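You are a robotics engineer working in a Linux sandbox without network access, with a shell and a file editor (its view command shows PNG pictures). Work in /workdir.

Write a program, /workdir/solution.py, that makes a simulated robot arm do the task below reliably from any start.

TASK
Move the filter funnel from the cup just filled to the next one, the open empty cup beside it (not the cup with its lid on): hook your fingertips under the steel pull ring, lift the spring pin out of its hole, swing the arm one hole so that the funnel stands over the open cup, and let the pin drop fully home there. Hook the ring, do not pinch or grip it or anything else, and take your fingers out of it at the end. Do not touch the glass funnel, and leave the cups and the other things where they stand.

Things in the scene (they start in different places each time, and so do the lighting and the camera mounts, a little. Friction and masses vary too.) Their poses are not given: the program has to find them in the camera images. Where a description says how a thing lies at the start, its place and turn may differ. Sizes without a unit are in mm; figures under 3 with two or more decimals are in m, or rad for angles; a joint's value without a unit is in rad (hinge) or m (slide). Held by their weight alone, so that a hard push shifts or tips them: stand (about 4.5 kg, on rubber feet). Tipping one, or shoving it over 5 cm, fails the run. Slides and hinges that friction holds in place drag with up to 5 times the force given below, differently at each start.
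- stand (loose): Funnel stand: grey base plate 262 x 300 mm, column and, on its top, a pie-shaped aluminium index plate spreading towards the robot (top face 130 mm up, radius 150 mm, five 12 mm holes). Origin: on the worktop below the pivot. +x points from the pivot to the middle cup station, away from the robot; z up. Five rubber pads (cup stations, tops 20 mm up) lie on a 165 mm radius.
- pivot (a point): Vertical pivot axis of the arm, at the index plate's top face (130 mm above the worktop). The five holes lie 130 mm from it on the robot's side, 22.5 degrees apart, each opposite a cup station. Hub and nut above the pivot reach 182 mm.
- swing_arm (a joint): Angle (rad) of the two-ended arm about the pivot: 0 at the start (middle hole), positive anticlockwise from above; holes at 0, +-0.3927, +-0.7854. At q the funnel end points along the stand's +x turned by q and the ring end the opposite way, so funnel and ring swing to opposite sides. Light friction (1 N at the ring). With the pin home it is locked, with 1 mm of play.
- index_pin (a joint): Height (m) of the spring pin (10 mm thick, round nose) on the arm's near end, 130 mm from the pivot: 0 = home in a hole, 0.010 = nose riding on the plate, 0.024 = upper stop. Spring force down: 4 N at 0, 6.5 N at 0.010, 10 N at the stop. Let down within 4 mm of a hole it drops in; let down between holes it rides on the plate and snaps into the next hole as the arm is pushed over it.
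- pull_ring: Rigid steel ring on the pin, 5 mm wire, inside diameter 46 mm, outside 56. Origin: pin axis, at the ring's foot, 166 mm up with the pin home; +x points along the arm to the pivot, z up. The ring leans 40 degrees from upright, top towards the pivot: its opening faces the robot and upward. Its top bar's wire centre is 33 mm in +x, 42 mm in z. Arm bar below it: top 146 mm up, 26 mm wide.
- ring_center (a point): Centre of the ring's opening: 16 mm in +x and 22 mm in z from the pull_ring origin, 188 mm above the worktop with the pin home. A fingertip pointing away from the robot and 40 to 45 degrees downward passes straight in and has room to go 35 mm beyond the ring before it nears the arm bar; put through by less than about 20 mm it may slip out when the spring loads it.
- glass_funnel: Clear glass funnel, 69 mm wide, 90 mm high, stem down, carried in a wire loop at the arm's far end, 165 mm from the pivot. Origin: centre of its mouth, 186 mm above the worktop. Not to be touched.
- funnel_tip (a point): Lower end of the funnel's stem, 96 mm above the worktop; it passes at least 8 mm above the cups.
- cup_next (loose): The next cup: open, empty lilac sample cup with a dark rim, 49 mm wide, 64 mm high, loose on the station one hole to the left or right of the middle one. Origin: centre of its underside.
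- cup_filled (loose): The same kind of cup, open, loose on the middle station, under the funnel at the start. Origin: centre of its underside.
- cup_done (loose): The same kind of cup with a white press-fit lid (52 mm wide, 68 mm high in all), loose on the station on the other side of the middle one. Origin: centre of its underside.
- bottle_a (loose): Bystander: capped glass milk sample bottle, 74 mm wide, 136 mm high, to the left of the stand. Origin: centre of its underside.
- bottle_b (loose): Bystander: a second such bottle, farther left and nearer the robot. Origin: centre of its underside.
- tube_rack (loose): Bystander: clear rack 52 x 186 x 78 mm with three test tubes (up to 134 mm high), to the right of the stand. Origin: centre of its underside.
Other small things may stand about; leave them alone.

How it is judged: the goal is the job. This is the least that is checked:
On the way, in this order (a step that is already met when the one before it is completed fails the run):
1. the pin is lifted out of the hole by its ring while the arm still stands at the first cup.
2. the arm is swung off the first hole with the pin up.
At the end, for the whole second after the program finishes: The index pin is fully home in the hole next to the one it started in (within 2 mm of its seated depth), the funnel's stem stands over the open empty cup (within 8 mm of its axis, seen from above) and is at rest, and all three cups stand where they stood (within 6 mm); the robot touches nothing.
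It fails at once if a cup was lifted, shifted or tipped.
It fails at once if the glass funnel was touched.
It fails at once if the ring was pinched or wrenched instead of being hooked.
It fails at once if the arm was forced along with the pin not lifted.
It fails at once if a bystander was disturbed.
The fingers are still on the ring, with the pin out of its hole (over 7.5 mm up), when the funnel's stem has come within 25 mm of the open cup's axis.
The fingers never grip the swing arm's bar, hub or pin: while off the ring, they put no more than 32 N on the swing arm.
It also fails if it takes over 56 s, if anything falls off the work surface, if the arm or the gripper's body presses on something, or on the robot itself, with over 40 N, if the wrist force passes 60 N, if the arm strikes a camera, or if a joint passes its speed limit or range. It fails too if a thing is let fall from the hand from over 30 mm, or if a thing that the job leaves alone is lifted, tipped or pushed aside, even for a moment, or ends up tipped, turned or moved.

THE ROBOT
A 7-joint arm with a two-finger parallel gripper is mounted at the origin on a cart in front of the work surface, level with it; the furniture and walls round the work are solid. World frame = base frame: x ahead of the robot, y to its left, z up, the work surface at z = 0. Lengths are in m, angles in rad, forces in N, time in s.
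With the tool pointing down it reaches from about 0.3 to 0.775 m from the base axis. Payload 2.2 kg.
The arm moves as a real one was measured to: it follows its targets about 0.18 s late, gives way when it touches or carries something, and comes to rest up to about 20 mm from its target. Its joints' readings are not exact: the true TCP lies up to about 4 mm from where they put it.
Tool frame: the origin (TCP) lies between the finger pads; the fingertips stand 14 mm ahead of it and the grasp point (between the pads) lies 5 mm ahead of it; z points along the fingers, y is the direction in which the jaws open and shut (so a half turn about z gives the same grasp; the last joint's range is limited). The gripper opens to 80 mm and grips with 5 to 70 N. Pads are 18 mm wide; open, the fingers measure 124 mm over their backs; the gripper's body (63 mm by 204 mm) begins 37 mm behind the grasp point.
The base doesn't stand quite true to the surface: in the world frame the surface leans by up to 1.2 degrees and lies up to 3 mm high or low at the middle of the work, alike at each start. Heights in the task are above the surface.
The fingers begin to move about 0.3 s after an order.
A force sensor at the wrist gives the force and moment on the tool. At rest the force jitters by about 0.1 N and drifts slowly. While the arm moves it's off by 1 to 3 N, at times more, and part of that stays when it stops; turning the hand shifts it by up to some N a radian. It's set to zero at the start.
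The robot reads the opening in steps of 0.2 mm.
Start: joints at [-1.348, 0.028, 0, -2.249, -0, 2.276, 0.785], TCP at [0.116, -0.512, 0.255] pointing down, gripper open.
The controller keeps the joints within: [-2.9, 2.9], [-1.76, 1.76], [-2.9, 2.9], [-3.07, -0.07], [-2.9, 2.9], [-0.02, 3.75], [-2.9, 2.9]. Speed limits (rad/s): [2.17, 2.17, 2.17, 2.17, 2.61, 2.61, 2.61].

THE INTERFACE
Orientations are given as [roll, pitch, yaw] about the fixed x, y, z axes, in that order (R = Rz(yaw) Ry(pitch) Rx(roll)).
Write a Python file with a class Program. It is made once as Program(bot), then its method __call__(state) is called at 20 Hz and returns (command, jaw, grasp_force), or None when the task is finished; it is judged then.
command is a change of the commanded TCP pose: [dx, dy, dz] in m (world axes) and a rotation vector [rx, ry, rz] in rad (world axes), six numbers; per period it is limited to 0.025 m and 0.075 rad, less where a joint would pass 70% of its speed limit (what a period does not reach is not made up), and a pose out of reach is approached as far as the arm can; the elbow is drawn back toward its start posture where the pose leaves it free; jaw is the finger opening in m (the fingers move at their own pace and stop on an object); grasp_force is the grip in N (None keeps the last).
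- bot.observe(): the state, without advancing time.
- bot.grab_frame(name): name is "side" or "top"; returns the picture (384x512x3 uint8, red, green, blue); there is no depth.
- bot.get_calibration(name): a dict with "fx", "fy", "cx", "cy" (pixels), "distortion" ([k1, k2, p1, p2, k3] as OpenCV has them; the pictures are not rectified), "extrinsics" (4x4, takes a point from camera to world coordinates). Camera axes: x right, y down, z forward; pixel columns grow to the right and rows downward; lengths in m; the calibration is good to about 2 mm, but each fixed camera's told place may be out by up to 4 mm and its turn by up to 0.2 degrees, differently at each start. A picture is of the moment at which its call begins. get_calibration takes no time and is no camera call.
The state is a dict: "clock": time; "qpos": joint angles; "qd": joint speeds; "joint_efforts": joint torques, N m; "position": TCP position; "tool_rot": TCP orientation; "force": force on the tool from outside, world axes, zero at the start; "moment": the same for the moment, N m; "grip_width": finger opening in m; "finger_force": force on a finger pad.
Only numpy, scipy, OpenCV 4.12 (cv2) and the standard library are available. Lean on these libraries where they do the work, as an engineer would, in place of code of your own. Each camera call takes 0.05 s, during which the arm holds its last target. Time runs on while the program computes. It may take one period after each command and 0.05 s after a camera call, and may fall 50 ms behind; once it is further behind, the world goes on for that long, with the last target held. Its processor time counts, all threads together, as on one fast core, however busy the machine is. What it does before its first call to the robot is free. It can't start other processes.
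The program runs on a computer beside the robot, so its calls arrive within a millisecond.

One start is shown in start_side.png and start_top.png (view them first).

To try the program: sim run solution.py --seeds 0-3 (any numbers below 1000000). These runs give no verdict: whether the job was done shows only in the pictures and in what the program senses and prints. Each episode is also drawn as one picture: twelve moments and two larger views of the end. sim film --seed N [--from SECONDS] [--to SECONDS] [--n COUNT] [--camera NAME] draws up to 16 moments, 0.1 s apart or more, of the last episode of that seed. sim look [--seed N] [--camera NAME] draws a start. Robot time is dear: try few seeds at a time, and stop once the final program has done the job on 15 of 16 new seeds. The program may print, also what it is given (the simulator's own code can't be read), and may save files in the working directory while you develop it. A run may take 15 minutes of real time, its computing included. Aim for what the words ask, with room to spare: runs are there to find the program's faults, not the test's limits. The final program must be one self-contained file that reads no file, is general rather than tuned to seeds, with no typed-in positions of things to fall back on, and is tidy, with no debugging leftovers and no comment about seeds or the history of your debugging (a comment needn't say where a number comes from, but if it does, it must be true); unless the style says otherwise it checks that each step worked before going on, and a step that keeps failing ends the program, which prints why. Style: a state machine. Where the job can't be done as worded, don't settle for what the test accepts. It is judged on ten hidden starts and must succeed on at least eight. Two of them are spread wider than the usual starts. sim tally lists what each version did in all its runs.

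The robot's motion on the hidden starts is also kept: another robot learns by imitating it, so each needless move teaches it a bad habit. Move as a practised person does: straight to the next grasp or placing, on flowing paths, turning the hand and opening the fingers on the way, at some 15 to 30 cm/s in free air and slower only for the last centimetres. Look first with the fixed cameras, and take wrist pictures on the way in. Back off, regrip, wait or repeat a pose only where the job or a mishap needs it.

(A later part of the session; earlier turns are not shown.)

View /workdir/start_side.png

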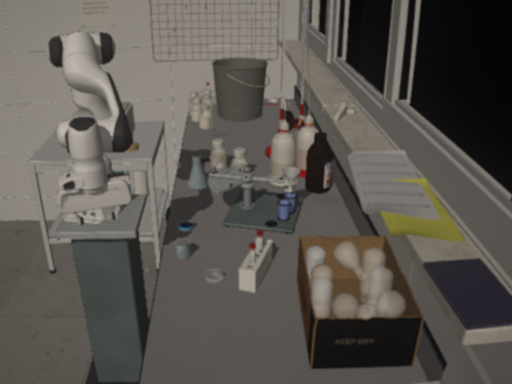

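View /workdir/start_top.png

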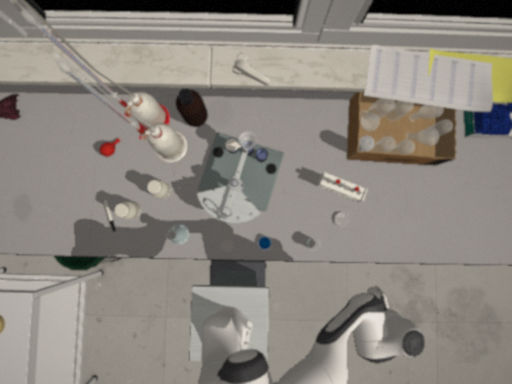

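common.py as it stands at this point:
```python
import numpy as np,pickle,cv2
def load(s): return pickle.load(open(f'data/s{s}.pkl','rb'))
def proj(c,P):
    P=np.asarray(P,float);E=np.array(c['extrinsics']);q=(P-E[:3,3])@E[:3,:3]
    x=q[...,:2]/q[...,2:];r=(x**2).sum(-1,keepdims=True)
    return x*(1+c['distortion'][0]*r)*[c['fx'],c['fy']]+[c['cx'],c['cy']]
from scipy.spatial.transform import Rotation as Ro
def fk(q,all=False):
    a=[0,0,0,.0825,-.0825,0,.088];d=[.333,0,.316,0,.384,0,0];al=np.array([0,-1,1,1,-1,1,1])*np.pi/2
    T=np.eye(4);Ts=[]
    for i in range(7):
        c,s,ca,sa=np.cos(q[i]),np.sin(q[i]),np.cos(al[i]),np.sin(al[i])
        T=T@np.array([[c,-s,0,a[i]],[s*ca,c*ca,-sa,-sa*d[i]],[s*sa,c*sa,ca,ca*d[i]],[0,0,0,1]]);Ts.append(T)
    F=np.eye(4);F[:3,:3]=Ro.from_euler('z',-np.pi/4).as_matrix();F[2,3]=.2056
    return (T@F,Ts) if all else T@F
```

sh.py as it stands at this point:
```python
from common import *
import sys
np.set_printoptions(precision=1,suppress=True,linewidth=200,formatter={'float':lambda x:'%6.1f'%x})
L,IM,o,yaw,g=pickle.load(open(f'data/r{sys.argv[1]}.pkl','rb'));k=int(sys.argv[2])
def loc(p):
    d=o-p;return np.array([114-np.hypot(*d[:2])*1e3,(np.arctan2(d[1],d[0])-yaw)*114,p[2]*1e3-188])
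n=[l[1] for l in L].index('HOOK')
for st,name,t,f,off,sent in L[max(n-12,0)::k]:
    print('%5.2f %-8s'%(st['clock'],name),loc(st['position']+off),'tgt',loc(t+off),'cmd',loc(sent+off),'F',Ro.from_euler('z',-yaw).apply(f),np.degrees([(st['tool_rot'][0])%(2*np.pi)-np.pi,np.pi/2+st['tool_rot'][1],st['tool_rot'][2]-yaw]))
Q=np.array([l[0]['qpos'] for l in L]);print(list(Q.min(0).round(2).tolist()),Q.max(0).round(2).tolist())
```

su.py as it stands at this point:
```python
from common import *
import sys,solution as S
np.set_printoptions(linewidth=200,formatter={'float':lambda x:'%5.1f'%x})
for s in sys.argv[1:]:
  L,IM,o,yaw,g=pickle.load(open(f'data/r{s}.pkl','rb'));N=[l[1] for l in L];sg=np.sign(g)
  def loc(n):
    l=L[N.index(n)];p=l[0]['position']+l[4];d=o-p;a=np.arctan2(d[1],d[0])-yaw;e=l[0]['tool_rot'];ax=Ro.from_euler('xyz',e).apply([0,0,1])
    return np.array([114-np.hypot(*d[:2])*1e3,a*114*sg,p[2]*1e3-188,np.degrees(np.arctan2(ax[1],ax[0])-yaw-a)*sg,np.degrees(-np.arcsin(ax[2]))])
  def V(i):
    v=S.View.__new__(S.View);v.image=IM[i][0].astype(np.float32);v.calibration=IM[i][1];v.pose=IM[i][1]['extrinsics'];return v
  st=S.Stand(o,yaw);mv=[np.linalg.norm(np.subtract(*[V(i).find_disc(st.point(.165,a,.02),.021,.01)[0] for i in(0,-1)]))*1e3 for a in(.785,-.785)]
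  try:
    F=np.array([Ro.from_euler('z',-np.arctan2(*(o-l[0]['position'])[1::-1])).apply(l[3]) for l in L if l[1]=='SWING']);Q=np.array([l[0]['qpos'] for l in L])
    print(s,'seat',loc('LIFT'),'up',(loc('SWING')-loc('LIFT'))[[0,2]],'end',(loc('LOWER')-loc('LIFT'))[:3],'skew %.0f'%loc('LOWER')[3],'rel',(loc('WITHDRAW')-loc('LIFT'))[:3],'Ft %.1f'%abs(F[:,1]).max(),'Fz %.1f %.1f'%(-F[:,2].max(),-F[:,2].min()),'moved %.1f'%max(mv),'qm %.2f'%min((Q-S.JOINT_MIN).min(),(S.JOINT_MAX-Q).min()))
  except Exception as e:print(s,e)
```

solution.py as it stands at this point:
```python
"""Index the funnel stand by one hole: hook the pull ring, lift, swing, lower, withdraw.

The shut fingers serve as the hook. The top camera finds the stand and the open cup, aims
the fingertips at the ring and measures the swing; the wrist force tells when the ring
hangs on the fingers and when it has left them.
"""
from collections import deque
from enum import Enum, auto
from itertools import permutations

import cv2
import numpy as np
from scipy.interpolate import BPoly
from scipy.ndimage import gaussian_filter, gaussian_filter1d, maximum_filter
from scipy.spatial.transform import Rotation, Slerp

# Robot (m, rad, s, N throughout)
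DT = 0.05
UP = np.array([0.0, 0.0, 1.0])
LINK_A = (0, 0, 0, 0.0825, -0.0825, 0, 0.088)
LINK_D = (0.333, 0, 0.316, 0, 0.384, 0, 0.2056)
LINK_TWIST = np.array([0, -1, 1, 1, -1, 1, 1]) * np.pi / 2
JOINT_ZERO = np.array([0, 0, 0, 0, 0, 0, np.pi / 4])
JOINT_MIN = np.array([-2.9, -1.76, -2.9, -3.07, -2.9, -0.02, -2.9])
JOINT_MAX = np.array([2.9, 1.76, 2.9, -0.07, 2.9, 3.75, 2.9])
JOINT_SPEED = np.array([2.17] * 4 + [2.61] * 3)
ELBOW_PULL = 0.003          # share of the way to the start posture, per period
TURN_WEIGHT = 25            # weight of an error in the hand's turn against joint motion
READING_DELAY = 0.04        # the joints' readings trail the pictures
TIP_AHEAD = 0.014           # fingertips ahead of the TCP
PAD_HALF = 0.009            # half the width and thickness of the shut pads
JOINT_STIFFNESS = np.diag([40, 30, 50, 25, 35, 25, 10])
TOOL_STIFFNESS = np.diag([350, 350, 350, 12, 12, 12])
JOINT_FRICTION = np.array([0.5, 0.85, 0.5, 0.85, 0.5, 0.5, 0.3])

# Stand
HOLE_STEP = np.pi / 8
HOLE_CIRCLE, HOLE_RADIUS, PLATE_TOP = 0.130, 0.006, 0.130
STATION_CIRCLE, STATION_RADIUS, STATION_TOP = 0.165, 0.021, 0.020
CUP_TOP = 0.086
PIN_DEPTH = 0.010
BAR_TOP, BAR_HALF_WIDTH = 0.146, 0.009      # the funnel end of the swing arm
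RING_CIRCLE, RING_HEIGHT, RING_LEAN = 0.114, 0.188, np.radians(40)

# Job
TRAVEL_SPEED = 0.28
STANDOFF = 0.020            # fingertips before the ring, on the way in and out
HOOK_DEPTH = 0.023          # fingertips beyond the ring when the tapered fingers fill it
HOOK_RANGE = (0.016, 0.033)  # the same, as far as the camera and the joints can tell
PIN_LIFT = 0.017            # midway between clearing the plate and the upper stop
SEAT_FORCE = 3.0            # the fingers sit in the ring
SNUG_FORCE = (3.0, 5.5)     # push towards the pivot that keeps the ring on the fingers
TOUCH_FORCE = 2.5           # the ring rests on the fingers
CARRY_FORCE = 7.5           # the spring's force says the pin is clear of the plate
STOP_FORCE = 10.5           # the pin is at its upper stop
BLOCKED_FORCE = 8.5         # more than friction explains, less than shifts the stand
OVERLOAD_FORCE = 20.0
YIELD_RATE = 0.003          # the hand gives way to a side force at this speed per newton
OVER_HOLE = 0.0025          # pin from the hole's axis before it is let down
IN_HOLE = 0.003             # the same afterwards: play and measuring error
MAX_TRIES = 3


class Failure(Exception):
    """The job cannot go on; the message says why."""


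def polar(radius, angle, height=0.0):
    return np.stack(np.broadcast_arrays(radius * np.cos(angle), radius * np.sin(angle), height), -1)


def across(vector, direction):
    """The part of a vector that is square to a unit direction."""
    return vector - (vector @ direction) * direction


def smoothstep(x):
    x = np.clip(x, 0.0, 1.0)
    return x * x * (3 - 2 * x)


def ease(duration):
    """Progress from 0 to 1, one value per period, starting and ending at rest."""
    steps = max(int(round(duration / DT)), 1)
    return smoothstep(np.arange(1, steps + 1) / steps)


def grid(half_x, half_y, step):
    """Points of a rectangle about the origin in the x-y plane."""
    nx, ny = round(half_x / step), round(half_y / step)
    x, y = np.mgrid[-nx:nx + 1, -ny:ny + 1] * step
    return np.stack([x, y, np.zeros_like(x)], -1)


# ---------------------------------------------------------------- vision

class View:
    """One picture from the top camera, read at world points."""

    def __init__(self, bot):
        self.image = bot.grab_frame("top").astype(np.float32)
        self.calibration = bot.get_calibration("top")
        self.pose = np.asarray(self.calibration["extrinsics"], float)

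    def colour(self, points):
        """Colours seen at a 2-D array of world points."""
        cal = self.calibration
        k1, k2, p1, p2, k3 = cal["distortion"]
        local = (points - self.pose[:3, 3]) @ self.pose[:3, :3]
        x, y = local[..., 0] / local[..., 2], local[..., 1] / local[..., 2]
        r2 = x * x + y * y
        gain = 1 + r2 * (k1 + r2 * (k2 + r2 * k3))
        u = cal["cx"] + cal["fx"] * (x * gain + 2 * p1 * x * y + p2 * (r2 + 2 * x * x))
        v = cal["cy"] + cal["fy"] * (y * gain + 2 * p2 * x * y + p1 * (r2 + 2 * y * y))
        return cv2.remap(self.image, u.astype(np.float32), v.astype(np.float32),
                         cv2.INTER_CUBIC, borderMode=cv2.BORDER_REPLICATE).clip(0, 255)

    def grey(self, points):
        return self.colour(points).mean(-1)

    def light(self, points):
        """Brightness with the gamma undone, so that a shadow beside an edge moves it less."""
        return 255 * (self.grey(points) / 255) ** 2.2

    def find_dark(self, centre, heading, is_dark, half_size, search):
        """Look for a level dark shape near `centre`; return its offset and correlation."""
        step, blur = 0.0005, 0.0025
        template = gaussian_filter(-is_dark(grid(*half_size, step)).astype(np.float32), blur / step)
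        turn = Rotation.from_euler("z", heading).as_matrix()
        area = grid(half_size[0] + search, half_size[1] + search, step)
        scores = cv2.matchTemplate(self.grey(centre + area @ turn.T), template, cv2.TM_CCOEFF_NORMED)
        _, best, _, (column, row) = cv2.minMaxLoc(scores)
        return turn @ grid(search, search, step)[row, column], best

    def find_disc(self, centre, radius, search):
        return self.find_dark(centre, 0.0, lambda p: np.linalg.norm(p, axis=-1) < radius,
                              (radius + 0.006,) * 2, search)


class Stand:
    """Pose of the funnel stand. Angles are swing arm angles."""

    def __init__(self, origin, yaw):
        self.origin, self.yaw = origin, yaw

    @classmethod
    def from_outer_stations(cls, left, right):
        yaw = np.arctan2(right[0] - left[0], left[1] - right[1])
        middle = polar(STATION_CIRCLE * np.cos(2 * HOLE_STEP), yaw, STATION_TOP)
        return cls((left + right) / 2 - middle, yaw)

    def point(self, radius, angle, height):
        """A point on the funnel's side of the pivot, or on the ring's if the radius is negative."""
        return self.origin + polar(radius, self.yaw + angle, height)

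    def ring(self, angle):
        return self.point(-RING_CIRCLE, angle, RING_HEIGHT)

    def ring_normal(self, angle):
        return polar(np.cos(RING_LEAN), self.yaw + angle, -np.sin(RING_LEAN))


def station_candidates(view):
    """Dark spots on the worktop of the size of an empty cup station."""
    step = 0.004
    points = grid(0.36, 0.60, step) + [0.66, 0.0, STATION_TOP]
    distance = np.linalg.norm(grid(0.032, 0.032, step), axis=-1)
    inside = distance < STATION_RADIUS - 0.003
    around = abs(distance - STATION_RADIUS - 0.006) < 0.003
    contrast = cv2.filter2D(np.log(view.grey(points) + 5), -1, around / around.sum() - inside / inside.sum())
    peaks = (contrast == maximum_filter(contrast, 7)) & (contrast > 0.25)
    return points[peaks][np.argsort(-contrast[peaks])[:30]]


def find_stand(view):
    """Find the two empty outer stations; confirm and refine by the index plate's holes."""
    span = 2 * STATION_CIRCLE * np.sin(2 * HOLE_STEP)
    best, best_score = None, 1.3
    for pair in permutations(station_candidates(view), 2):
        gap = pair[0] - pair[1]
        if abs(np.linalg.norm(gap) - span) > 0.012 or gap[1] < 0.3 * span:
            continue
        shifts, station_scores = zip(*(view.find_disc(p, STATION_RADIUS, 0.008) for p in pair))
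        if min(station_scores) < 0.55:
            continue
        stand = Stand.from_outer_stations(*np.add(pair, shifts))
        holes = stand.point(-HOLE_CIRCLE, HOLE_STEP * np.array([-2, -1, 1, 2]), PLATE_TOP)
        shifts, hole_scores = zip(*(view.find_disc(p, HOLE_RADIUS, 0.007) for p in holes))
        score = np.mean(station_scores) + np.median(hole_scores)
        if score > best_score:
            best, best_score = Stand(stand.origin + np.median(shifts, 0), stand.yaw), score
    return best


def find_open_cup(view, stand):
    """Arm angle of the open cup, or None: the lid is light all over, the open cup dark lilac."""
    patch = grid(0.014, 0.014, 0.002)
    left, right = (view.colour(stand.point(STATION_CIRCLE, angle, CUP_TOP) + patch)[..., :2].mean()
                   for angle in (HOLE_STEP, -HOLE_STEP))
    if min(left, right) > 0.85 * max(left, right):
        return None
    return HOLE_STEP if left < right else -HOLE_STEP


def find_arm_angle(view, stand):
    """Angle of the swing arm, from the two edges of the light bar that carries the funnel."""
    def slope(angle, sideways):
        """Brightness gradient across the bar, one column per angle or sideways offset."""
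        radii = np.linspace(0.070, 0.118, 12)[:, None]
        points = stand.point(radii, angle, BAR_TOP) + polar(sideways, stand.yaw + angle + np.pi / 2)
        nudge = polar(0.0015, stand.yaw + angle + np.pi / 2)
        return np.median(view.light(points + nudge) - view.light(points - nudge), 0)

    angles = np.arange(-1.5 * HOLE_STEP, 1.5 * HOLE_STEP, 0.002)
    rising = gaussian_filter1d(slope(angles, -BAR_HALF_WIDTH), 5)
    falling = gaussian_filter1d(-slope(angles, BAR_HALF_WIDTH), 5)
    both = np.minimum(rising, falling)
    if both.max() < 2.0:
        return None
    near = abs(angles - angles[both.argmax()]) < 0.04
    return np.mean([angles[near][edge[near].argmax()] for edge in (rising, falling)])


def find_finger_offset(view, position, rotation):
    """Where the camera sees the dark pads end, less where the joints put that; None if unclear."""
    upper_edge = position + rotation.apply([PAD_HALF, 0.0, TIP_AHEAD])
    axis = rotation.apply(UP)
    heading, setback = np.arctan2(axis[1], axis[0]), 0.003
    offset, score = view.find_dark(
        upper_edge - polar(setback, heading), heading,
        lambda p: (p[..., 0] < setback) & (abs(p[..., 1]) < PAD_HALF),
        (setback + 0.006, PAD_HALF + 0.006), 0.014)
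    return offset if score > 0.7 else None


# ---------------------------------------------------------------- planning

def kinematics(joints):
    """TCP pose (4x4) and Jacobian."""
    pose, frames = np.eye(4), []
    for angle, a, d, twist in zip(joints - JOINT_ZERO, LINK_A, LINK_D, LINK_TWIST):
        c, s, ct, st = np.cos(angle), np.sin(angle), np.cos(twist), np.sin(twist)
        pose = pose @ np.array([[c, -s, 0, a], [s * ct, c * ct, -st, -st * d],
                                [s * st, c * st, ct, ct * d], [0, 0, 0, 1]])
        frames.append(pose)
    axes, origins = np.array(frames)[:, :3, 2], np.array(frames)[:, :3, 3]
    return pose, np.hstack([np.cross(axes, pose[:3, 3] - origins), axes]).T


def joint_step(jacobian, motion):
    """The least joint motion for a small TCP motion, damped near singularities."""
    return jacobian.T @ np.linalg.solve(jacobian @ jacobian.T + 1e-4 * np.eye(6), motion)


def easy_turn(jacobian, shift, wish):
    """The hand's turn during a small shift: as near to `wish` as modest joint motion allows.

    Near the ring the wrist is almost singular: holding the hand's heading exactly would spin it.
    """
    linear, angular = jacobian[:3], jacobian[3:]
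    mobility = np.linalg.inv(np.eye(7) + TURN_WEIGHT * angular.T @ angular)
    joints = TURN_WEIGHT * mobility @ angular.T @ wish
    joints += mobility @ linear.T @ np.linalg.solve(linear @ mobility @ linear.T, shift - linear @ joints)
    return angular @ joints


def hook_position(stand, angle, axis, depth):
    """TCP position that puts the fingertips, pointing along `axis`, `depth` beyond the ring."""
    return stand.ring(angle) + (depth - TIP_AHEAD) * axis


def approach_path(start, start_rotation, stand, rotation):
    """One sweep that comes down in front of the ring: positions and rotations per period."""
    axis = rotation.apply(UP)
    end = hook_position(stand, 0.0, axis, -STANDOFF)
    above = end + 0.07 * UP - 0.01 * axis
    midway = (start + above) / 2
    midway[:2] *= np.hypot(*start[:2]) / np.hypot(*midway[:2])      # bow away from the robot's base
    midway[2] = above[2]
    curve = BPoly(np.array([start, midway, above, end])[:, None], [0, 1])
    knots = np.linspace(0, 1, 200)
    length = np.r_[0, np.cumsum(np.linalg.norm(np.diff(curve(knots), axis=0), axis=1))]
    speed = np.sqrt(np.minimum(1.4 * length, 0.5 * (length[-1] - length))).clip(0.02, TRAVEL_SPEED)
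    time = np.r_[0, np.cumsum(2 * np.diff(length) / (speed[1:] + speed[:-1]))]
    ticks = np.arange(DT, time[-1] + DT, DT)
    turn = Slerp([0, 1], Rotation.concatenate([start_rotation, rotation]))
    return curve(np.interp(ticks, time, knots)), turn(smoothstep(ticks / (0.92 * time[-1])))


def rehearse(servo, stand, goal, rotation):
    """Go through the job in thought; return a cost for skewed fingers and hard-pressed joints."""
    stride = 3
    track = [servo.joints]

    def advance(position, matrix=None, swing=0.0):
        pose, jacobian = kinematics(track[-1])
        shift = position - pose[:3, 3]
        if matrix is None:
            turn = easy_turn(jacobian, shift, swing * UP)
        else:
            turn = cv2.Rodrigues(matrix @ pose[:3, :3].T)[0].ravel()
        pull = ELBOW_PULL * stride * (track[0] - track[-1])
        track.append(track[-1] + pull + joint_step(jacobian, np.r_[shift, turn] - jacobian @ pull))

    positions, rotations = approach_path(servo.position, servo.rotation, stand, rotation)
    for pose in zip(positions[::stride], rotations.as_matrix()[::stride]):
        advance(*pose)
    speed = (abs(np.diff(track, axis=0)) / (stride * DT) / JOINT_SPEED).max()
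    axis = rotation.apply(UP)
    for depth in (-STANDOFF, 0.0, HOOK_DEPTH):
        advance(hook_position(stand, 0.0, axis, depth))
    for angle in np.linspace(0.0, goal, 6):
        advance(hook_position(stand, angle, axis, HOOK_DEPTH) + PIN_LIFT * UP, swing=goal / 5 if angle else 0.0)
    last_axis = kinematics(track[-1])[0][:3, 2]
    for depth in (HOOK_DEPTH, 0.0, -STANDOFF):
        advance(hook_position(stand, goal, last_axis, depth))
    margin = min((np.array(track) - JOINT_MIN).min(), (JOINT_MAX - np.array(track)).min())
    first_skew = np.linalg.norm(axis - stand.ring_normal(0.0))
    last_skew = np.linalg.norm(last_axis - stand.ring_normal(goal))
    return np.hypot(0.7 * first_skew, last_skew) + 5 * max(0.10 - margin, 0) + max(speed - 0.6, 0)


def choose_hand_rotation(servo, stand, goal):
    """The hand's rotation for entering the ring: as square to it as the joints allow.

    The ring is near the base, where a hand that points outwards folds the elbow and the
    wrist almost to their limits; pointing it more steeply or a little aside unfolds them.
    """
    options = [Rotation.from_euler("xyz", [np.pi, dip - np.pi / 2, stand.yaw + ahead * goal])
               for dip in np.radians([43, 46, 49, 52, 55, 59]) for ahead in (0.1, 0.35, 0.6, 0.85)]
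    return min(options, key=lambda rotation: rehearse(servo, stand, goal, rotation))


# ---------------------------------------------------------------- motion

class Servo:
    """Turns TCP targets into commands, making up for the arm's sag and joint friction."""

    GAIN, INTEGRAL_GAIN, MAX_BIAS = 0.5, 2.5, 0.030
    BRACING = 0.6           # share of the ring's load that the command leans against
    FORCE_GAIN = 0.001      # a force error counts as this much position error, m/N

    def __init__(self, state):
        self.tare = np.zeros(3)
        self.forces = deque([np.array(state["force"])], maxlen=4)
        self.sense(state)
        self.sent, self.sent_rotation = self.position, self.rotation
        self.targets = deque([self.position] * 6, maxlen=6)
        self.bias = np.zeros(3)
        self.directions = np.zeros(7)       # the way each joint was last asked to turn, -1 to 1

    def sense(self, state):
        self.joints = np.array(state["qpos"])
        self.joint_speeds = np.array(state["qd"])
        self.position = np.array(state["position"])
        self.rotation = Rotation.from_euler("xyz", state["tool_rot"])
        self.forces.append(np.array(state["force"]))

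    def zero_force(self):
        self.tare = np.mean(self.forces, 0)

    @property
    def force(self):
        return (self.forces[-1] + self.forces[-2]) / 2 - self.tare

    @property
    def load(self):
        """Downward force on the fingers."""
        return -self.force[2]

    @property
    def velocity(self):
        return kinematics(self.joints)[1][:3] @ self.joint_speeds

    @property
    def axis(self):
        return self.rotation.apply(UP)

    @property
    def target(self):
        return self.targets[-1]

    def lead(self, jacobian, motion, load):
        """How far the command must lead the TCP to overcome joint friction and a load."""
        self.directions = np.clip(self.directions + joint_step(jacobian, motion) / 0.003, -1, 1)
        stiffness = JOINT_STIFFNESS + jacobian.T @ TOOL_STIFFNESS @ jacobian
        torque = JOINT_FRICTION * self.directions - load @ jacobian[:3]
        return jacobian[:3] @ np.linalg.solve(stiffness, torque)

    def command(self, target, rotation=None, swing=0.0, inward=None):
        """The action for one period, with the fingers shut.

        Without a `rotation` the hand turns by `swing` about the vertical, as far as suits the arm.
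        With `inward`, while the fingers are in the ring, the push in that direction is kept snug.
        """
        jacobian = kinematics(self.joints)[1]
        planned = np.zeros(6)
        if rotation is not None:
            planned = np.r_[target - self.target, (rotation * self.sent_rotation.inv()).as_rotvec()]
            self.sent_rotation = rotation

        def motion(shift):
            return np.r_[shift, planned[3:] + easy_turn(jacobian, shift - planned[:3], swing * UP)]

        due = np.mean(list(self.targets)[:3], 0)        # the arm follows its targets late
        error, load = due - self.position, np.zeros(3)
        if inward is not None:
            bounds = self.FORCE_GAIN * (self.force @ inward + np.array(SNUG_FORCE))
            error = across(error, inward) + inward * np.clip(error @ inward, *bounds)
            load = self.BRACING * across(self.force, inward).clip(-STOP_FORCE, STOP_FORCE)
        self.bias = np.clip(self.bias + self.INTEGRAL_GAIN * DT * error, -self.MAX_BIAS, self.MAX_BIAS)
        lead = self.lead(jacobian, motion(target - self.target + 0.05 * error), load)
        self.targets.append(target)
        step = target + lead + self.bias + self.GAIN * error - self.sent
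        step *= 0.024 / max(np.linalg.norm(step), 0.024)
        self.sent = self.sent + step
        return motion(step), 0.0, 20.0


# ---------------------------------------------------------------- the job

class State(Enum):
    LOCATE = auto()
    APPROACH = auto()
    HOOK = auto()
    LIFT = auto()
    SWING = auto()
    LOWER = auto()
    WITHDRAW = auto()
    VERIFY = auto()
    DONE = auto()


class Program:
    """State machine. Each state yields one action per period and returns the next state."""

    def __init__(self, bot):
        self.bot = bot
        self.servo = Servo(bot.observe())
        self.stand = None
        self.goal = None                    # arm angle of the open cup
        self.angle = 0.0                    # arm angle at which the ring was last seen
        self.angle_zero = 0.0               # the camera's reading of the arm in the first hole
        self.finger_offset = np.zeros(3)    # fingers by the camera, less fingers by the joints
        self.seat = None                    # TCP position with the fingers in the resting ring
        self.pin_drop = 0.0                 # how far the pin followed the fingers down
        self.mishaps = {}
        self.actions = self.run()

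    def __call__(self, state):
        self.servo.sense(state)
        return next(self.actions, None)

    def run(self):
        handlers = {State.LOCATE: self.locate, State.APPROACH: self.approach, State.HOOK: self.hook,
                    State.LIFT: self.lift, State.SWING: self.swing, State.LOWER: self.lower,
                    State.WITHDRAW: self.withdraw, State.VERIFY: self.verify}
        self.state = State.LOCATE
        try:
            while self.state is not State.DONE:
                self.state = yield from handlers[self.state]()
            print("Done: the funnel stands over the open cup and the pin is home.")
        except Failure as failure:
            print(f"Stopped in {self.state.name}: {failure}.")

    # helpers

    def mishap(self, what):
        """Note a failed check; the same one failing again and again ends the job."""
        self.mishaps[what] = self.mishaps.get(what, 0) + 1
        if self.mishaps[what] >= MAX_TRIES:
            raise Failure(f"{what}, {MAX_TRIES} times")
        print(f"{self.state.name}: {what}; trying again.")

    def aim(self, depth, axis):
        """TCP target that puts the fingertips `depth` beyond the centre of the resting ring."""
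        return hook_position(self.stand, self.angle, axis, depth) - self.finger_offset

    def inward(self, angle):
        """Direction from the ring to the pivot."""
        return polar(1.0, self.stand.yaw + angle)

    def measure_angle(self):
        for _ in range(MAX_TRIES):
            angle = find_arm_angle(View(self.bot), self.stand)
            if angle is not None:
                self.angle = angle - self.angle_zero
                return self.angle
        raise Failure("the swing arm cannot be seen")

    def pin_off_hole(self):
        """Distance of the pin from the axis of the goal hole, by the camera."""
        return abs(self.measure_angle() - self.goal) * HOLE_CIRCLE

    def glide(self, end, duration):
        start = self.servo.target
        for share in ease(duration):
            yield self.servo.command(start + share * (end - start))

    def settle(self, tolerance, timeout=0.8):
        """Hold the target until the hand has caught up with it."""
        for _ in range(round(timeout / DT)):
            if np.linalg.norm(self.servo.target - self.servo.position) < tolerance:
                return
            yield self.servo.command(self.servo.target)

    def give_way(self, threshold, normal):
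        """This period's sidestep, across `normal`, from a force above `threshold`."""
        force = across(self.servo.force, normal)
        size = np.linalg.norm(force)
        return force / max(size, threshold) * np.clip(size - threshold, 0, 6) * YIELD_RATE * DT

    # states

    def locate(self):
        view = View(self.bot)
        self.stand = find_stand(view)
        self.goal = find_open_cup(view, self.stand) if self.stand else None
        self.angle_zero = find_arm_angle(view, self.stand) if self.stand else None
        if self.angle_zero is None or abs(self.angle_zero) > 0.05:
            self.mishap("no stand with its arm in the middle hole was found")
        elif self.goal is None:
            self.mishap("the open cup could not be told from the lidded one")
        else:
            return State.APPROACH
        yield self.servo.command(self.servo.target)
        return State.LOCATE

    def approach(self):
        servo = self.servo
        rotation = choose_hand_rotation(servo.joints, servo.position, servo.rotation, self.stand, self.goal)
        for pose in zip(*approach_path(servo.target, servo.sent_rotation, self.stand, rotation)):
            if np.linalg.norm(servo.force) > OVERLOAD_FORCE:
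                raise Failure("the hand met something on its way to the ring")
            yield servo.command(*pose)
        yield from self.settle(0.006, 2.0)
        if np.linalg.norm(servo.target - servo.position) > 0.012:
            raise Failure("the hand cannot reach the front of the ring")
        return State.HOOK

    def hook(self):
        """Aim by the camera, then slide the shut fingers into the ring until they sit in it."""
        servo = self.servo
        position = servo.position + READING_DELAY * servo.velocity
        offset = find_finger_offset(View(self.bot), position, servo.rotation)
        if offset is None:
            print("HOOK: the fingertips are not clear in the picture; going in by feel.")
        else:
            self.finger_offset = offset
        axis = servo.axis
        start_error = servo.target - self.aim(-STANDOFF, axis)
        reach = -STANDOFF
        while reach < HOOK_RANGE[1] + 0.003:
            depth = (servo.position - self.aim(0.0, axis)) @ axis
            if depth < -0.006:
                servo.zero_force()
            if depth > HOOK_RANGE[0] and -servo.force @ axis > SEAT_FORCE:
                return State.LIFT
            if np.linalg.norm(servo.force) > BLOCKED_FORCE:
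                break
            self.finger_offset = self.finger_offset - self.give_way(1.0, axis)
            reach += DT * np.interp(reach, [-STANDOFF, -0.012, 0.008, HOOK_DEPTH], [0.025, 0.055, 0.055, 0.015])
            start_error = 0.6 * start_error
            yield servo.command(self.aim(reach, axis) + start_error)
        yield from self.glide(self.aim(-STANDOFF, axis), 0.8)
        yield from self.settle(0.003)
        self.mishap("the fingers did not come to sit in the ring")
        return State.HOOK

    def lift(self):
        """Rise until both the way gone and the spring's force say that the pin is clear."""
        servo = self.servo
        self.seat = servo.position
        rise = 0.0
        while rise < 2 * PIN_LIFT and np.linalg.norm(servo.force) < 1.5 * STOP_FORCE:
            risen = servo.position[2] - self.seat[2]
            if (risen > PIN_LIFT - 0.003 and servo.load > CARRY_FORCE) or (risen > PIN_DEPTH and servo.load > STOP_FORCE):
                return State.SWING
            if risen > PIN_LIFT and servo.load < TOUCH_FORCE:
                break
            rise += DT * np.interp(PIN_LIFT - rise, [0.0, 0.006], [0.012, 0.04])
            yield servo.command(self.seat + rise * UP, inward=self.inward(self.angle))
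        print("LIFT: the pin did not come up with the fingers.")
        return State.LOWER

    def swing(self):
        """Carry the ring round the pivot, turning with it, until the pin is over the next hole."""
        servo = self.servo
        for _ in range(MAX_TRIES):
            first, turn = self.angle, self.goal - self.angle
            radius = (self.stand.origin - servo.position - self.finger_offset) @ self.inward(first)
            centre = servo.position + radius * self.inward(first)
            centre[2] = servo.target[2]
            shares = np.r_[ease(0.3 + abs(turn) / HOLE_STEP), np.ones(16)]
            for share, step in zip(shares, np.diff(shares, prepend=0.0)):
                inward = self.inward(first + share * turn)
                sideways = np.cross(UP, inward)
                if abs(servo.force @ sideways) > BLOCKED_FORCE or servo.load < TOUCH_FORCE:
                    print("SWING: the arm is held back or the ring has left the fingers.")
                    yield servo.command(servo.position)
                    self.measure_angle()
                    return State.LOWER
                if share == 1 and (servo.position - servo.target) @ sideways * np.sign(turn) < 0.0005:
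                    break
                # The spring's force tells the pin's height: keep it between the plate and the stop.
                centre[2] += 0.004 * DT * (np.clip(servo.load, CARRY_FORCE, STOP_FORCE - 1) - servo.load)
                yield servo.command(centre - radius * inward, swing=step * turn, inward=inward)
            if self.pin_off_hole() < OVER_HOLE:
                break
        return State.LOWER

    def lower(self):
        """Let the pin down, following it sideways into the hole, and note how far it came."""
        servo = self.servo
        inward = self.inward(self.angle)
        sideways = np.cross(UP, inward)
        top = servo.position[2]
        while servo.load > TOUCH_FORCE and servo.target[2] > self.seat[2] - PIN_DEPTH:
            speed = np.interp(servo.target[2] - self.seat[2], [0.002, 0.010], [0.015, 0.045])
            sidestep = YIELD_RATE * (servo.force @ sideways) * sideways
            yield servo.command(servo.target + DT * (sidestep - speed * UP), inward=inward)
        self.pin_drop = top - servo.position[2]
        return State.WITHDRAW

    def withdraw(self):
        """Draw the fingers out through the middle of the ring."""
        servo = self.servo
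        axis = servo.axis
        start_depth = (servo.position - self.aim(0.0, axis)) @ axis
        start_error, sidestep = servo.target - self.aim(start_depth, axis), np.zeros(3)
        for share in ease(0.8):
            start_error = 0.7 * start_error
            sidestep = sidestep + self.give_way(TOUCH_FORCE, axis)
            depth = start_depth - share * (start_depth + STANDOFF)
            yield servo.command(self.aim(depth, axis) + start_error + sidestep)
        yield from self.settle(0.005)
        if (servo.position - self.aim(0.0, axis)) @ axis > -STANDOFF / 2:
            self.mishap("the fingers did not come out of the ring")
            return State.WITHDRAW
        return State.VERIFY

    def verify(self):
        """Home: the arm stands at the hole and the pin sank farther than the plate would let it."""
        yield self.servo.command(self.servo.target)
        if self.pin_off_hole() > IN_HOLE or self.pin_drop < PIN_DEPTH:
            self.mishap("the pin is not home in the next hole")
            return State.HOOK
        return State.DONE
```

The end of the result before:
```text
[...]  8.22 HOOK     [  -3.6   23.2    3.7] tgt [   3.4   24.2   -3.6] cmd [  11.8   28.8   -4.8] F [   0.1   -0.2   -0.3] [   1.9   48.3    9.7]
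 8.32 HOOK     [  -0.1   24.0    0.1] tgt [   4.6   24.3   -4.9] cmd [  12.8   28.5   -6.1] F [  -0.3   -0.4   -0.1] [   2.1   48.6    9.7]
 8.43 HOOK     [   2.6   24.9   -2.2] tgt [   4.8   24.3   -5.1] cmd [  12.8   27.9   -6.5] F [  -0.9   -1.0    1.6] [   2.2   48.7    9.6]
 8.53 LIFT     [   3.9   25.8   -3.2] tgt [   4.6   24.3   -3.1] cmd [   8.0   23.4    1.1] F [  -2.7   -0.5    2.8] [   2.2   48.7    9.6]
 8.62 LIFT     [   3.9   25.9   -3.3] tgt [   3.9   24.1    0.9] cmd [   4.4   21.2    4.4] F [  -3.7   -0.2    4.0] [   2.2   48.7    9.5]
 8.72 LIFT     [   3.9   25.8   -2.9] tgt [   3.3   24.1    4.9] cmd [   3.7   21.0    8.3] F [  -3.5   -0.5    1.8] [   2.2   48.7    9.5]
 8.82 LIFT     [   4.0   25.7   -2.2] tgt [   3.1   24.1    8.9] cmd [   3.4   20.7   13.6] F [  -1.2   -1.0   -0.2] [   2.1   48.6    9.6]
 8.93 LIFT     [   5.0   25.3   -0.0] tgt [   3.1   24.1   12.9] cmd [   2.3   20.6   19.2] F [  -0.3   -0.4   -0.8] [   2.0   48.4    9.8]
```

```bash
cd /workdir; sed -i 's/choose_hand_rotation(servo.joints, servo.position, servo.rotation,/choose_hand_rotation(servo,/' solution.py
cat > mv.py <<'E'
from common import *
import sys,solution as S
np.set_printoptions(linewidth=200,formatter={'float':lambda x:'%5.1f'%x})
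for s in sys.argv[1:]:
  L,IM,o,yaw,g=pickle.load(open(f'data/r{s}.pkl','rb'));st=S.Stand(o,yaw);R=[]
  for im in IM:
    v=S.View.__new__(S.View);v.image=im[0].astype(np.float32);v.calibration=im[1];v.pose=im[1]['extrinsics']
    R.append(Ro.from_euler('z',-yaw).apply([v.find_disc(st.point(.165,a,.02),.021,.01)[0] for a in(.785,-.785)]+[v.find_disc(st.point(-.13,a,.13),.006,.01)[0] for a in(.785,-.785)])[:,:2]*1e3);print(s,im[4],*(R[-1]-R[0]))
E
python3 mv.py 0 1 2; python3 sh.py 2 2 | sed -n 20,66p; python3 sh.py 1 2 | sed -n 74,98p; time python3 free.py
```

```text
0 LOCATE [  0.0   0.0] [  0.0   0.0] [  0.0   0.0] [  0.0   0.0]
0 HOOK [  0.0   0.0] [  0.0   0.0] [  0.0   0.0] [  0.0   0.0]
0 SWING [  0.0   0.0] [  0.5   0.2] [  0.0   0.0] [  1.1  -0.1]
0 SWING [  0.0   0.0] [  0.9   0.3] [  0.0   0.0] [  1.1  -0.1]
0 VERIFY [  0.0   0.0] [  0.5   0.2] [  0.0   0.0] [  0.0   0.0]
1 LOCATE [  0.0   0.0] [  0.0   0.0] [  0.0   0.0] [  0.0   0.0]
1 HOOK [  0.0   0.0] [  0.0   0.0] [  0.0   0.0] [  0.0   0.0]
1 SWING [  0.5  -0.5] [  0.0   0.0] [  0.0   0.0] [  0.0   0.0]
1 VERIFY [ -0.0  -0.5] [  0.0   0.0] [  0.0   0.0] [  0.0   0.0]
1 HOOK [ -0.0  -0.5] [  0.0   0.0] [  0.0   0.0] [  0.0   0.0]
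1 SWING [  1.5  -2.5] [  0.0   0.0] [  0.0   0.0] [  0.0   0.0]
1 SWING [  1.5  -2.5] [  0.0   0.0] [ -0.0  -0.5] [  0.0   0.0]
1 VERIFY [  1.5  -2.5] [  0.0   0.0] [  0.0   0.0] [  0.0   0.0]
2 LOCATE [  0.0   0.0] [  0.0   0.0] [  0.0   0.0] [  0.0   0.0]
2 HOOK [  0.0   0.0] [  0.0   0.0] [ -0.2  -0.7] [  0.0   0.0]
2 SWING [  0.2  -0.4] [  0.8   2.7] [ -3.4  -0.1] [ -6.1 -11.1]
2 SWING [  0.0   0.0] [  0.9   1.6] [ -4.9  -0.3] [ -4.7 -13.7]
2 SWING [  0.0   0.0] [  0.9   1.6] [ -4.9  -0.3] [ -4.7 -13.7]
2 VERIFY [  0.0   0.0] [  0.6   2.0] [ -0.2  -0.7] [  1.3   0.7]
2 HOOK [  0.0   0.0] [  0.6   2.0] [ -0.2  -0.7] [  1.3   0.7]
2 SWING [  0.0   0.0] [  0.6   2.0] [ -4.5  -0.1] [ -4.7 -13.7]
2 SWING [  0.0   0.0] [  0.6   2.0] [ -4.0   0.1] [ -6.5 -10.2]
2 VERIFY [  0.0   0.0] [  0.6   2.0] [ -0.2  -0.7] [  0.2   0.7]
 4.25 LIFT     [   5.0    1.2   -3.2] tgt [   4.3    0.9    2.5] cmd [   3.6   -2.1    3.9] F [  -1.0   -0.6    0.2] [   3.0   56.7  -12.3]
 4.35 LIFT     [   4.3    0.5   -1.5] tgt [   4.3    0.9    6.5] cmd [   3.7   -2.2    7.6] F [  -0.4   -0.7   -1.4] [   3.2   56.5  -12.3]
 4.45 LIFT     [   3.5   -0.7    0.7] tgt [   4.3    0.9   10.5] cmd [   4.1   -1.3   12.5] F [  -0.4   -0.5   -1.2] [   3.5   56.0  -12.3]
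 4.55 LIFT     [   2.9   -1.2    2.7] tgt [   4.3    0.9   14.5] cmd [   4.7   -0.5   17.9] F [  -1.1   -0.5   -1.4] [   3.8   55.5  -12.4]
 4.65 LIFT     [   2.7   -1.1    5.4] tgt [   4.3    0.9   18.4] cmd [   5.0   -0.1   23.2] F [  -0.6   -1.0   -1.9] [   4.0   54.8  -12.4]
 4.75 LIFT     [   2.8   -0.3    8.9] tgt [   4.3    0.9   21.1] cmd [   7.0   -1.5   29.0] F [  -0.7   -1.0   -2.6] [   4.0   54.0  -12.4]
 4.85 LIFT     [   2.2    0.3   11.6] tgt [   4.3    0.9   23.0] cmd [   8.8   -1.3   34.4] F [  -0.9   -0.6   -5.0] [   3.6   53.3  -12.0]
 4.95 LIFT     [   1.9    0.4   14.4] tgt [   4.3    0.9   24.3] cmd [  10.0   -2.0   38.1] F [  -1.3   -1.2   -5.9] [   3.0   52.7  -11.4]
 5.05 LIFT     [   2.2    0.5   17.6] tgt [   4.3    0.9   25.5] cmd [  10.9   -1.9   41.0] F [  -2.7   -1.2   -6.9] [   2.3   52.1  -10.9]
 5.15 LIFT     [   2.3    0.5   20.2] tgt [   4.3    0.9   26.7] cmd [  11.5   -2.2   43.1] F [  -2.3   -1.5   -7.3] [   1.9   51.6  -10.6]
 5.25 SWING    [   2.3    0.6   22.3] tgt [   2.3    0.3   27.3] cmd [  10.1   -2.4   44.2] F [  -2.6   -1.2   -7.5] [   1.5   51.2  -10.4]
 5.35 SWING    [   2.3    0.6   23.8] tgt [   2.3   -1.8   27.3] cmd [  12.4   -6.2   44.9] F [  -2.9   -1.1   -7.9] [   1.3   50.9  -10.3]
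 5.45 SWING    [   2.1    0.4   25.0] tgt [   2.3   -5.5   27.3] cmd [  15.5  -13.2   45.8] F [  -2.5   -1.6   -8.0] [   1.2   50.7  -10.3]
 5.55 SWING    [   2.2   -0.2   25.6] tgt [   2.3  -10.4   27.3] cmd [  15.7  -21.6   46.9] F [  -3.7   -2.6   -8.1] [   1.2   50.6  -10.3]
 5.65 SWING    [   2.1   -1.1   25.6] tgt [   2.3  -16.1   27.3] cmd [  14.8  -31.9   47.6] F [  -4.3   -3.9   -8.2] [   1.3   50.6  -10.4]
 5.75 SWING    [   2.0   -2.3   25.8] tgt [   2.3  -22.3   27.3] cmd [  13.2  -44.8   48.2] F [  -3.6   -6.1   -8.0] [   1.4   50.5  -10.6]
 5.85 SWING    [   2.0   -7.0   25.9] tgt [   2.3  -28.5   27.3] cmd [  12.9  -54.6   48.9] F [  -2.9   -6.8   -8.2] [   1.6   50.5  -10.7]
 5.95 SWING    [   2.9  -15.8   26.5] tgt [   2.3  -34.2   27.3] cmd [  13.8  -59.6   49.0] F [  -3.3   -6.6   -8.5] [   1.9   50.6  -10.7]
 6.05 SWING    [   2.7  -25.6   26.8] tgt [   2.3  -39.1   27.3] cmd [  12.6  -62.7   48.4] F [  -5.1   -6.0   -7.7] [   2.1   50.8  -10.6]
 6.15 SWING    [   2.0  -33.3   27.1] tgt [   2.3  -42.8   27.3] cmd [  13.2  -64.7   48.3] F [  -4.8   -5.1   -8.1] [   2.4   51.0  -10.7]
 6.25 SWING    [   1.9  -37.6   27.4] tgt [   2.3  -44.9   27.3] cmd [  13.2  -67.8   47.9] F [  -3.9   -5.6   -8.1] [   2.6   51.1  -10.8]
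 6.35 SWING    [   1.8  -39.6   27.0] tgt [   2.3  -45.1   27.3] cmd [  12.5  -69.6   47.9] F [  -5.4   -5.1   -7.8] [   2.7   51.3  -10.9]
 6.45 SWING    [   1.8  -41.4   26.5] tgt [   2.3  -45.1   27.3] cmd [  12.0  -71.5   48.3] F [  -5.7   -5.6   -7.6] [   2.8   51.4  -11.1]
 6.55 SWING    [   1.8  -43.1   26.5] tgt [   2.3  -45.1   27.3] cmd [  12.0  -72.1   48.7] F [  -5.7   -5.8   -7.7] [   2.9   51.5  -11.3]
 6.65 SWING    [   1.8  -44.5   26.5] tgt [   1.8  -44.7   27.3] cmd [   9.7  -69.2   49.5] F [  -6.1   -5.9   -7.9] [   3.1   51.5  -11.4]
 6.80 SWING    [   0.5  -48.4   26.7] tgt [   1.8  -45.7   27.3] cmd [  13.7  -65.6   48.9] F [  -4.3   -3.0   -8.1] [   3.1   51.6  -10.9]
 6.90 SWING    [   0.6  -48.7   26.9] tgt [   1.8  -46.4   27.3] cmd [  14.0  -66.2   48.7] F [  -4.8   -3.7   -7.7] [   3.0   51.5  -10.8]
 7.00 SWING    [   0.7  -48.7   26.9] tgt [   1.8  -46.4   27.3] cmd [  14.2  -64.5   48.7] F [  -5.1   -3.4   -7.7] [   3.0   51.5  -10.7]
 7.10 SWING    [   0.7  -48.6   26.8] tgt [   1.8  -46.4   27.4] cmd [  14.3  -63.6   48.9] F [  -5.3   -3.3   -7.5] [   3.0   51.5  -10.7]
 7.20 SWING    [   0.8  -48.5   26.9] tgt [   1.8  -46.4   27.4] cmd [  14.6  -62.5   49.1] F [  -5.7   -2.8   -7.7] [   3.0   51.5  -10.7]
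 7.30 SWING    [   0.9  -48.5   26.9] tgt [   1.8  -46.4   27.4] cmd [  14.4  -61.4   49.3] F [  -6.2   -2.6   -7.8] [   3.0   51.6  -10.6]
 7.40 SWING    [   1.0  -48.4   27.0] tgt [   1.8  -46.4   27.4] cmd [  13.8  -59.7   49.5] F [  -6.6   -2.0   -7.8] [   3.0   51.6  -10.6]
 7.50 SWING    [   1.1  -48.3   27.0] tgt [   1.8  -46.4   27.4] cmd [  13.1  -57.9   49.6] F [  -6.9   -1.4   -7.9] [   3.0   51.6  -10.6]
 7.60 SWING    [   1.1  -48.1   27.1] tgt [   1.8  -46.4   27.4] cmd [  11.7  -56.3   49.4] F [  -7.2   -0.8   -7.8] [   3.0   51.6  -10.6]
 7.70 SWING    [   1.0  -48.0   27.3] tgt [   1.8  -46.4   27.4] cmd [  11.8  -54.7   49.3] F [  -6.1   -0.5   -8.1] [   3.1   51.6  -10.6]
 7.85 SWING    [   0.8  -47.8   28.2] tgt [   0.9  -47.2   27.4] cmd [  11.1  -54.4   48.4] F [  -5.0   -0.2   -8.4] [   3.1   51.5  -10.6]
 7.95 SWING    [   0.8  -47.9   28.4] tgt [   0.9  -46.2   27.4] cmd [  10.5  -51.3   47.7] F [  -4.8   -0.5   -8.4] [   3.1   51.5  -10.6]
 8.05 SWING    [   0.7  -47.6   28.4] tgt [   0.9  -46.0   27.4] cmd [  10.9  -49.5   46.8] F [  -3.6    0.6   -8.1] [   3.1   51.5  -10.6]
 8.15 SWING    [   0.6  -47.4   28.4] tgt [   0.9  -46.0   27.4] cmd [  11.1  -48.4   45.9] F [  -3.3    1.1   -7.8] [   3.0   51.5  -10.6]
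 8.25 SWING    [   0.4  -47.0   28.1] tgt [   0.9  -46.0   27.4] cmd [  11.7  -47.4   45.5] F [  -3.0    1.6   -7.9] [   3.0   51.5  -10.5]
 8.35 SWING    [   0.4  -47.0   28.2] tgt [   0.9  -46.0   27.4] cmd [  11.9  -46.8   44.9] F [  -2.9    1.6   -7.7] [   3.1   51.5  -10.6]
 8.45 SWING    [   0.4  -46.9   28.2] tgt [   0.9  -46.0   27.4] cmd [  12.3  -46.1   44.5] F [  -2.6    1.8   -7.8] [   3.1   51.5  -10.5]
 8.55 SWING    [   0.4  -46.9   28.2] tgt [   0.9  -46.0   27.4] cmd [  12.8  -45.8   44.2] F [  -2.4    1.8   -7.9] [   3.1   51.5  -10.5]
 8.65 SWING    [   0.3  -46.9   28.1] tgt [   0.9  -46.0   27.4] cmd [  13.1  -45.6   43.8] F [  -2.3    1.7   -7.8] [   3.1   51.5  -10.5]
 8.75 SWING    [   0.3  -46.8   28.1] tgt [   0.9  -46.0   27.4] cmd [  13.5  -45.3   43.4] F [  -2.3    1.7   -7.8] [   3.0   51.5  -10.5]
 8.85 LOWER    [   0.4  -46.7   27.9] tgt [   0.9  -46.0   27.1] cmd [  13.8  -45.6   42.2] F [  -2.4    2.1   -7.7] [   3.0   51.5  -10.5]
 9.00 LOWER    [   0.4  -46.3   27.6] tgt [   0.9  -46.0   24.9] cmd [  15.2  -47.8   39.5] F [  -3.0    2.5   -7.8] [   3.0   51.6  -10.4]
 9.72 LIFT     [   1.6   24.0   21.3] tgt [   3.1   24.1   27.4] cmd [   5.9   19.2   44.6] F [  -0.8   -2.0   -6.1] [  -0.1   46.9   11.2]
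 9.82 LIFT     [   1.5   23.8   21.9] tgt [   3.1   24.1   28.6] cmd [   6.6   19.6   47.8] F [  -1.1   -2.0   -6.9] [  -0.1   46.9   11.3]
 9.93 SWING    [   1.5   23.7   22.8] tgt [   1.5   25.3   28.6] cmd [   7.4   24.2   49.0] F [  -1.4   -2.0   -8.0] [  -0.2   47.0   11.3]
10.03 SWING    [   1.5   23.9   24.2] tgt [   1.5   29.2   28.6] cmd [  13.2   35.6   46.3] F [  -1.5   -1.7   -8.5] [  -0.3   47.0   11.4]
10.12 SWING    [   1.2   24.9   25.2] tgt [   1.5   34.2   28.6] cmd [  12.4   41.9   46.4] F [  -1.5   -0.6   -7.8] [  -0.5   47.1   11.5]
10.22 SWING    [   0.7   26.6   25.6] tgt [   1.5   39.3   28.6] cmd [  12.2   49.9   47.4] F [  -1.4    0.9   -8.0] [  -0.6   47.1   11.7]
10.32 SWING    [   0.4   28.4   26.3] tgt [   1.5   43.2   28.6] cmd [  12.1   57.7   48.4] F [  -1.4    1.8   -8.4] [  -0.8   47.1   11.8]
10.43 SWING    [   0.4   31.8   27.7] tgt [   1.5   44.7   28.6] cmd [  11.3   62.7   48.4] F [  -2.5    2.4   -8.3] [  -1.1   47.1   12.0]
10.53 SWING    [  -0.0   37.0   28.6] tgt [   1.5   44.7   28.6] cmd [  11.5   63.7   48.0] F [  -3.1    2.2   -8.4] [  -1.5   47.1   12.1]
10.62 SWING    [  -0.7   42.2   28.9] tgt [   1.5   44.7   28.6] cmd [  12.7   62.8   48.2] F [  -3.0    1.7   -8.8] [  -1.7   47.1   12.0]
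10.78 SWING    [  -0.9   46.8   28.6] tgt [  -1.0   45.0   28.6] cmd [   5.2   53.1   50.3] F [  -4.2    0.7   -7.8] [  -1.7   47.1   11.7]
10.88 SWING    [  -1.7   47.8   28.4] tgt [  -1.0   46.1   28.6] cmd [   8.8   55.2   48.5] F [  -2.9    0.6   -7.5] [  -1.7   47.1   11.5]
10.97 SWING    [  -1.9   48.0   28.4] tgt [  -1.0   46.4   28.9] cmd [   8.8   53.2   48.7] F [  -3.2   -0.0   -6.8] [  -1.7   47.1   11.5]
11.07 SWING    [  -3.0   49.1   28.4] tgt [  -1.0   46.4   29.5] cmd [   6.9   48.3   50.9] F [  -4.4   -1.7   -6.4] [  -1.7   47.1   11.3]
11.18 SWING    [  -3.1   49.2   28.4] tgt [  -1.0   46.4   30.2] cmd [   7.2   46.6   52.5] F [  -3.2   -1.2   -6.6] [  -1.7   47.1   11.3]
11.28 SWING    [  -3.1   49.2   28.5] tgt [  -1.0   46.4   30.5] cmd [   7.2   45.4   53.6] F [  -3.5   -1.1   -7.1] [  -1.7   47.1   11.3]
11.38 SWING    [  -3.1   49.2   28.9] tgt [  -1.0   46.4   30.6] cmd [   7.5   44.2   54.4] F [  -3.4   -1.1   -7.3] [  -1.7   47.1   11.3]
11.47 SWING    [  -3.2   49.1   29.6] tgt [  -1.0   46.4   30.6] cmd [   8.1   42.5   54.7] F [  -3.0   -1.4   -7.7] [  -1.7   47.0   11.3]
11.57 SWING    [  -3.2   48.9   30.4] tgt [  -1.0   46.4   30.6] cmd [   8.6   40.8   54.5] F [  -2.8   -2.0   -7.8] [  -1.8   46.9   11.4]
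11.68 SWING    [  -3.1   48.7   31.0] tgt [  -1.0   46.4   30.6] cmd [   9.1   39.1   54.2] F [  -2.7   -2.9   -8.0] [  -1.9   46.9   11.5]
11.78 LOWER    [  -3.1   48.4   31.3] tgt [  -1.0   46.4   30.3] cmd [  10.0   38.6   52.6] F [  -2.7   -3.4   -8.1] [  -1.9   46.8   11.5]
11.93 LOWER    [  -3.1   47.6   31.1] tgt [  -1.0   46.4   28.0] cmd [  13.0   42.0   44.4] F [  -3.2   -3.9   -7.6] [  -1.9   46.9   11.6]
12.03 LOWER    [  -3.2   47.4   30.9] tgt [  -1.0   46.4   23.9] cmd [  15.8   44.1   40.6] F [  -2.9   -4.1   -7.6] [  -1.9   46.9   11.6]
12.12 LOWER    [  -3.3   47.2   30.3] tgt [  -1.0   46.4   18.6] cmd [  17.1   45.2   34.6] F [  -2.6   -3.9   -7.3] [  -1.8   46.9   11.5]
12.22 LOWER    [  -3.5   46.6   28.0] tgt [  -1.0   46.4   12.8] cmd [  16.6   46.1   26.5] F [  -2.8   -3.3   -6.0] [  -1.6   47.2   11.4]
0 [55.    9.   17.13 21.24  1.59  3.9   0.27  0.61  0.35] [-0.1   0.08 -0.13 -2.71  0.46  3.38  0.45]
1 [43.    2.25 12.96  8.03  1.59  3.86  0.22  0.63  0.28] [-0.26 -0.1  -0.01 -2.68  1.88  2.74 -1.51]
2 [49.   -2.25 15.43 16.3   1.52  5.31  0.1   0.51  0.5 ] [-1.78 -0.3   1.57 -2.88  0.16  3.44  1.23]
3 [55.   -2.25 20.69 17.14  1.88  5.34  0.14  0.52  0.36] [-0.02 -0.02 -0.12 -2.83  0.54  3.4   0.4 ]
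4 [52.   -9.   14.11 18.07  2.07  5.56  0.18  0.4   0.32] [-0.71  0.12  0.86 -2.77  0.55  3.54  0.49]
5 [52.    3.38 16.23 16.79  1.7   4.23  0.1   0.56  0.4 ] [ 0.16 -0.02 -0.16 -2.89  0.45  3.51  0.52]
6 [55.   -2.25 19.19 17.33  1.64  5.34  0.13  0.3   0.28] [-0.25 -0.02  0.14 -2.85  0.5   3.44  0.51]
7 [49.   -3.37 11.23 17.4   1.84  4.39  0.12  0.51  0.32] [ 0.2   0.07  0.05 -2.83  0.5   3.61  0.55]
8 [55.   -2.25 18.44 17.64  1.75  5.04  0.18  0.29  0.24] [-0.28  0.02  0.31 -2.81  0.53  3.44  0.51]
9 [46.    9.    9.09 19.45  1.55  3.78  0.21  0.68  0.37] [-0.17 -0.08  0.01 -2.65  1.92  2.86 -1.43]
10 [49.    7.88 19.31 11.71  1.69  4.92  0.22  0.67  0.3 ] [-0.15 -0.07 -0.05 -2.65  1.81  2.92 -1.28]
11 [46.    7.87 17.92  8.45  1.68  4.34  0.18  0.62  0.32] [-0.08 -0.08  0.14 -2.65  2.01  2.89 -1.45]

real	0m7.676s
user	0m8.214s
sys	0m0.060s
```

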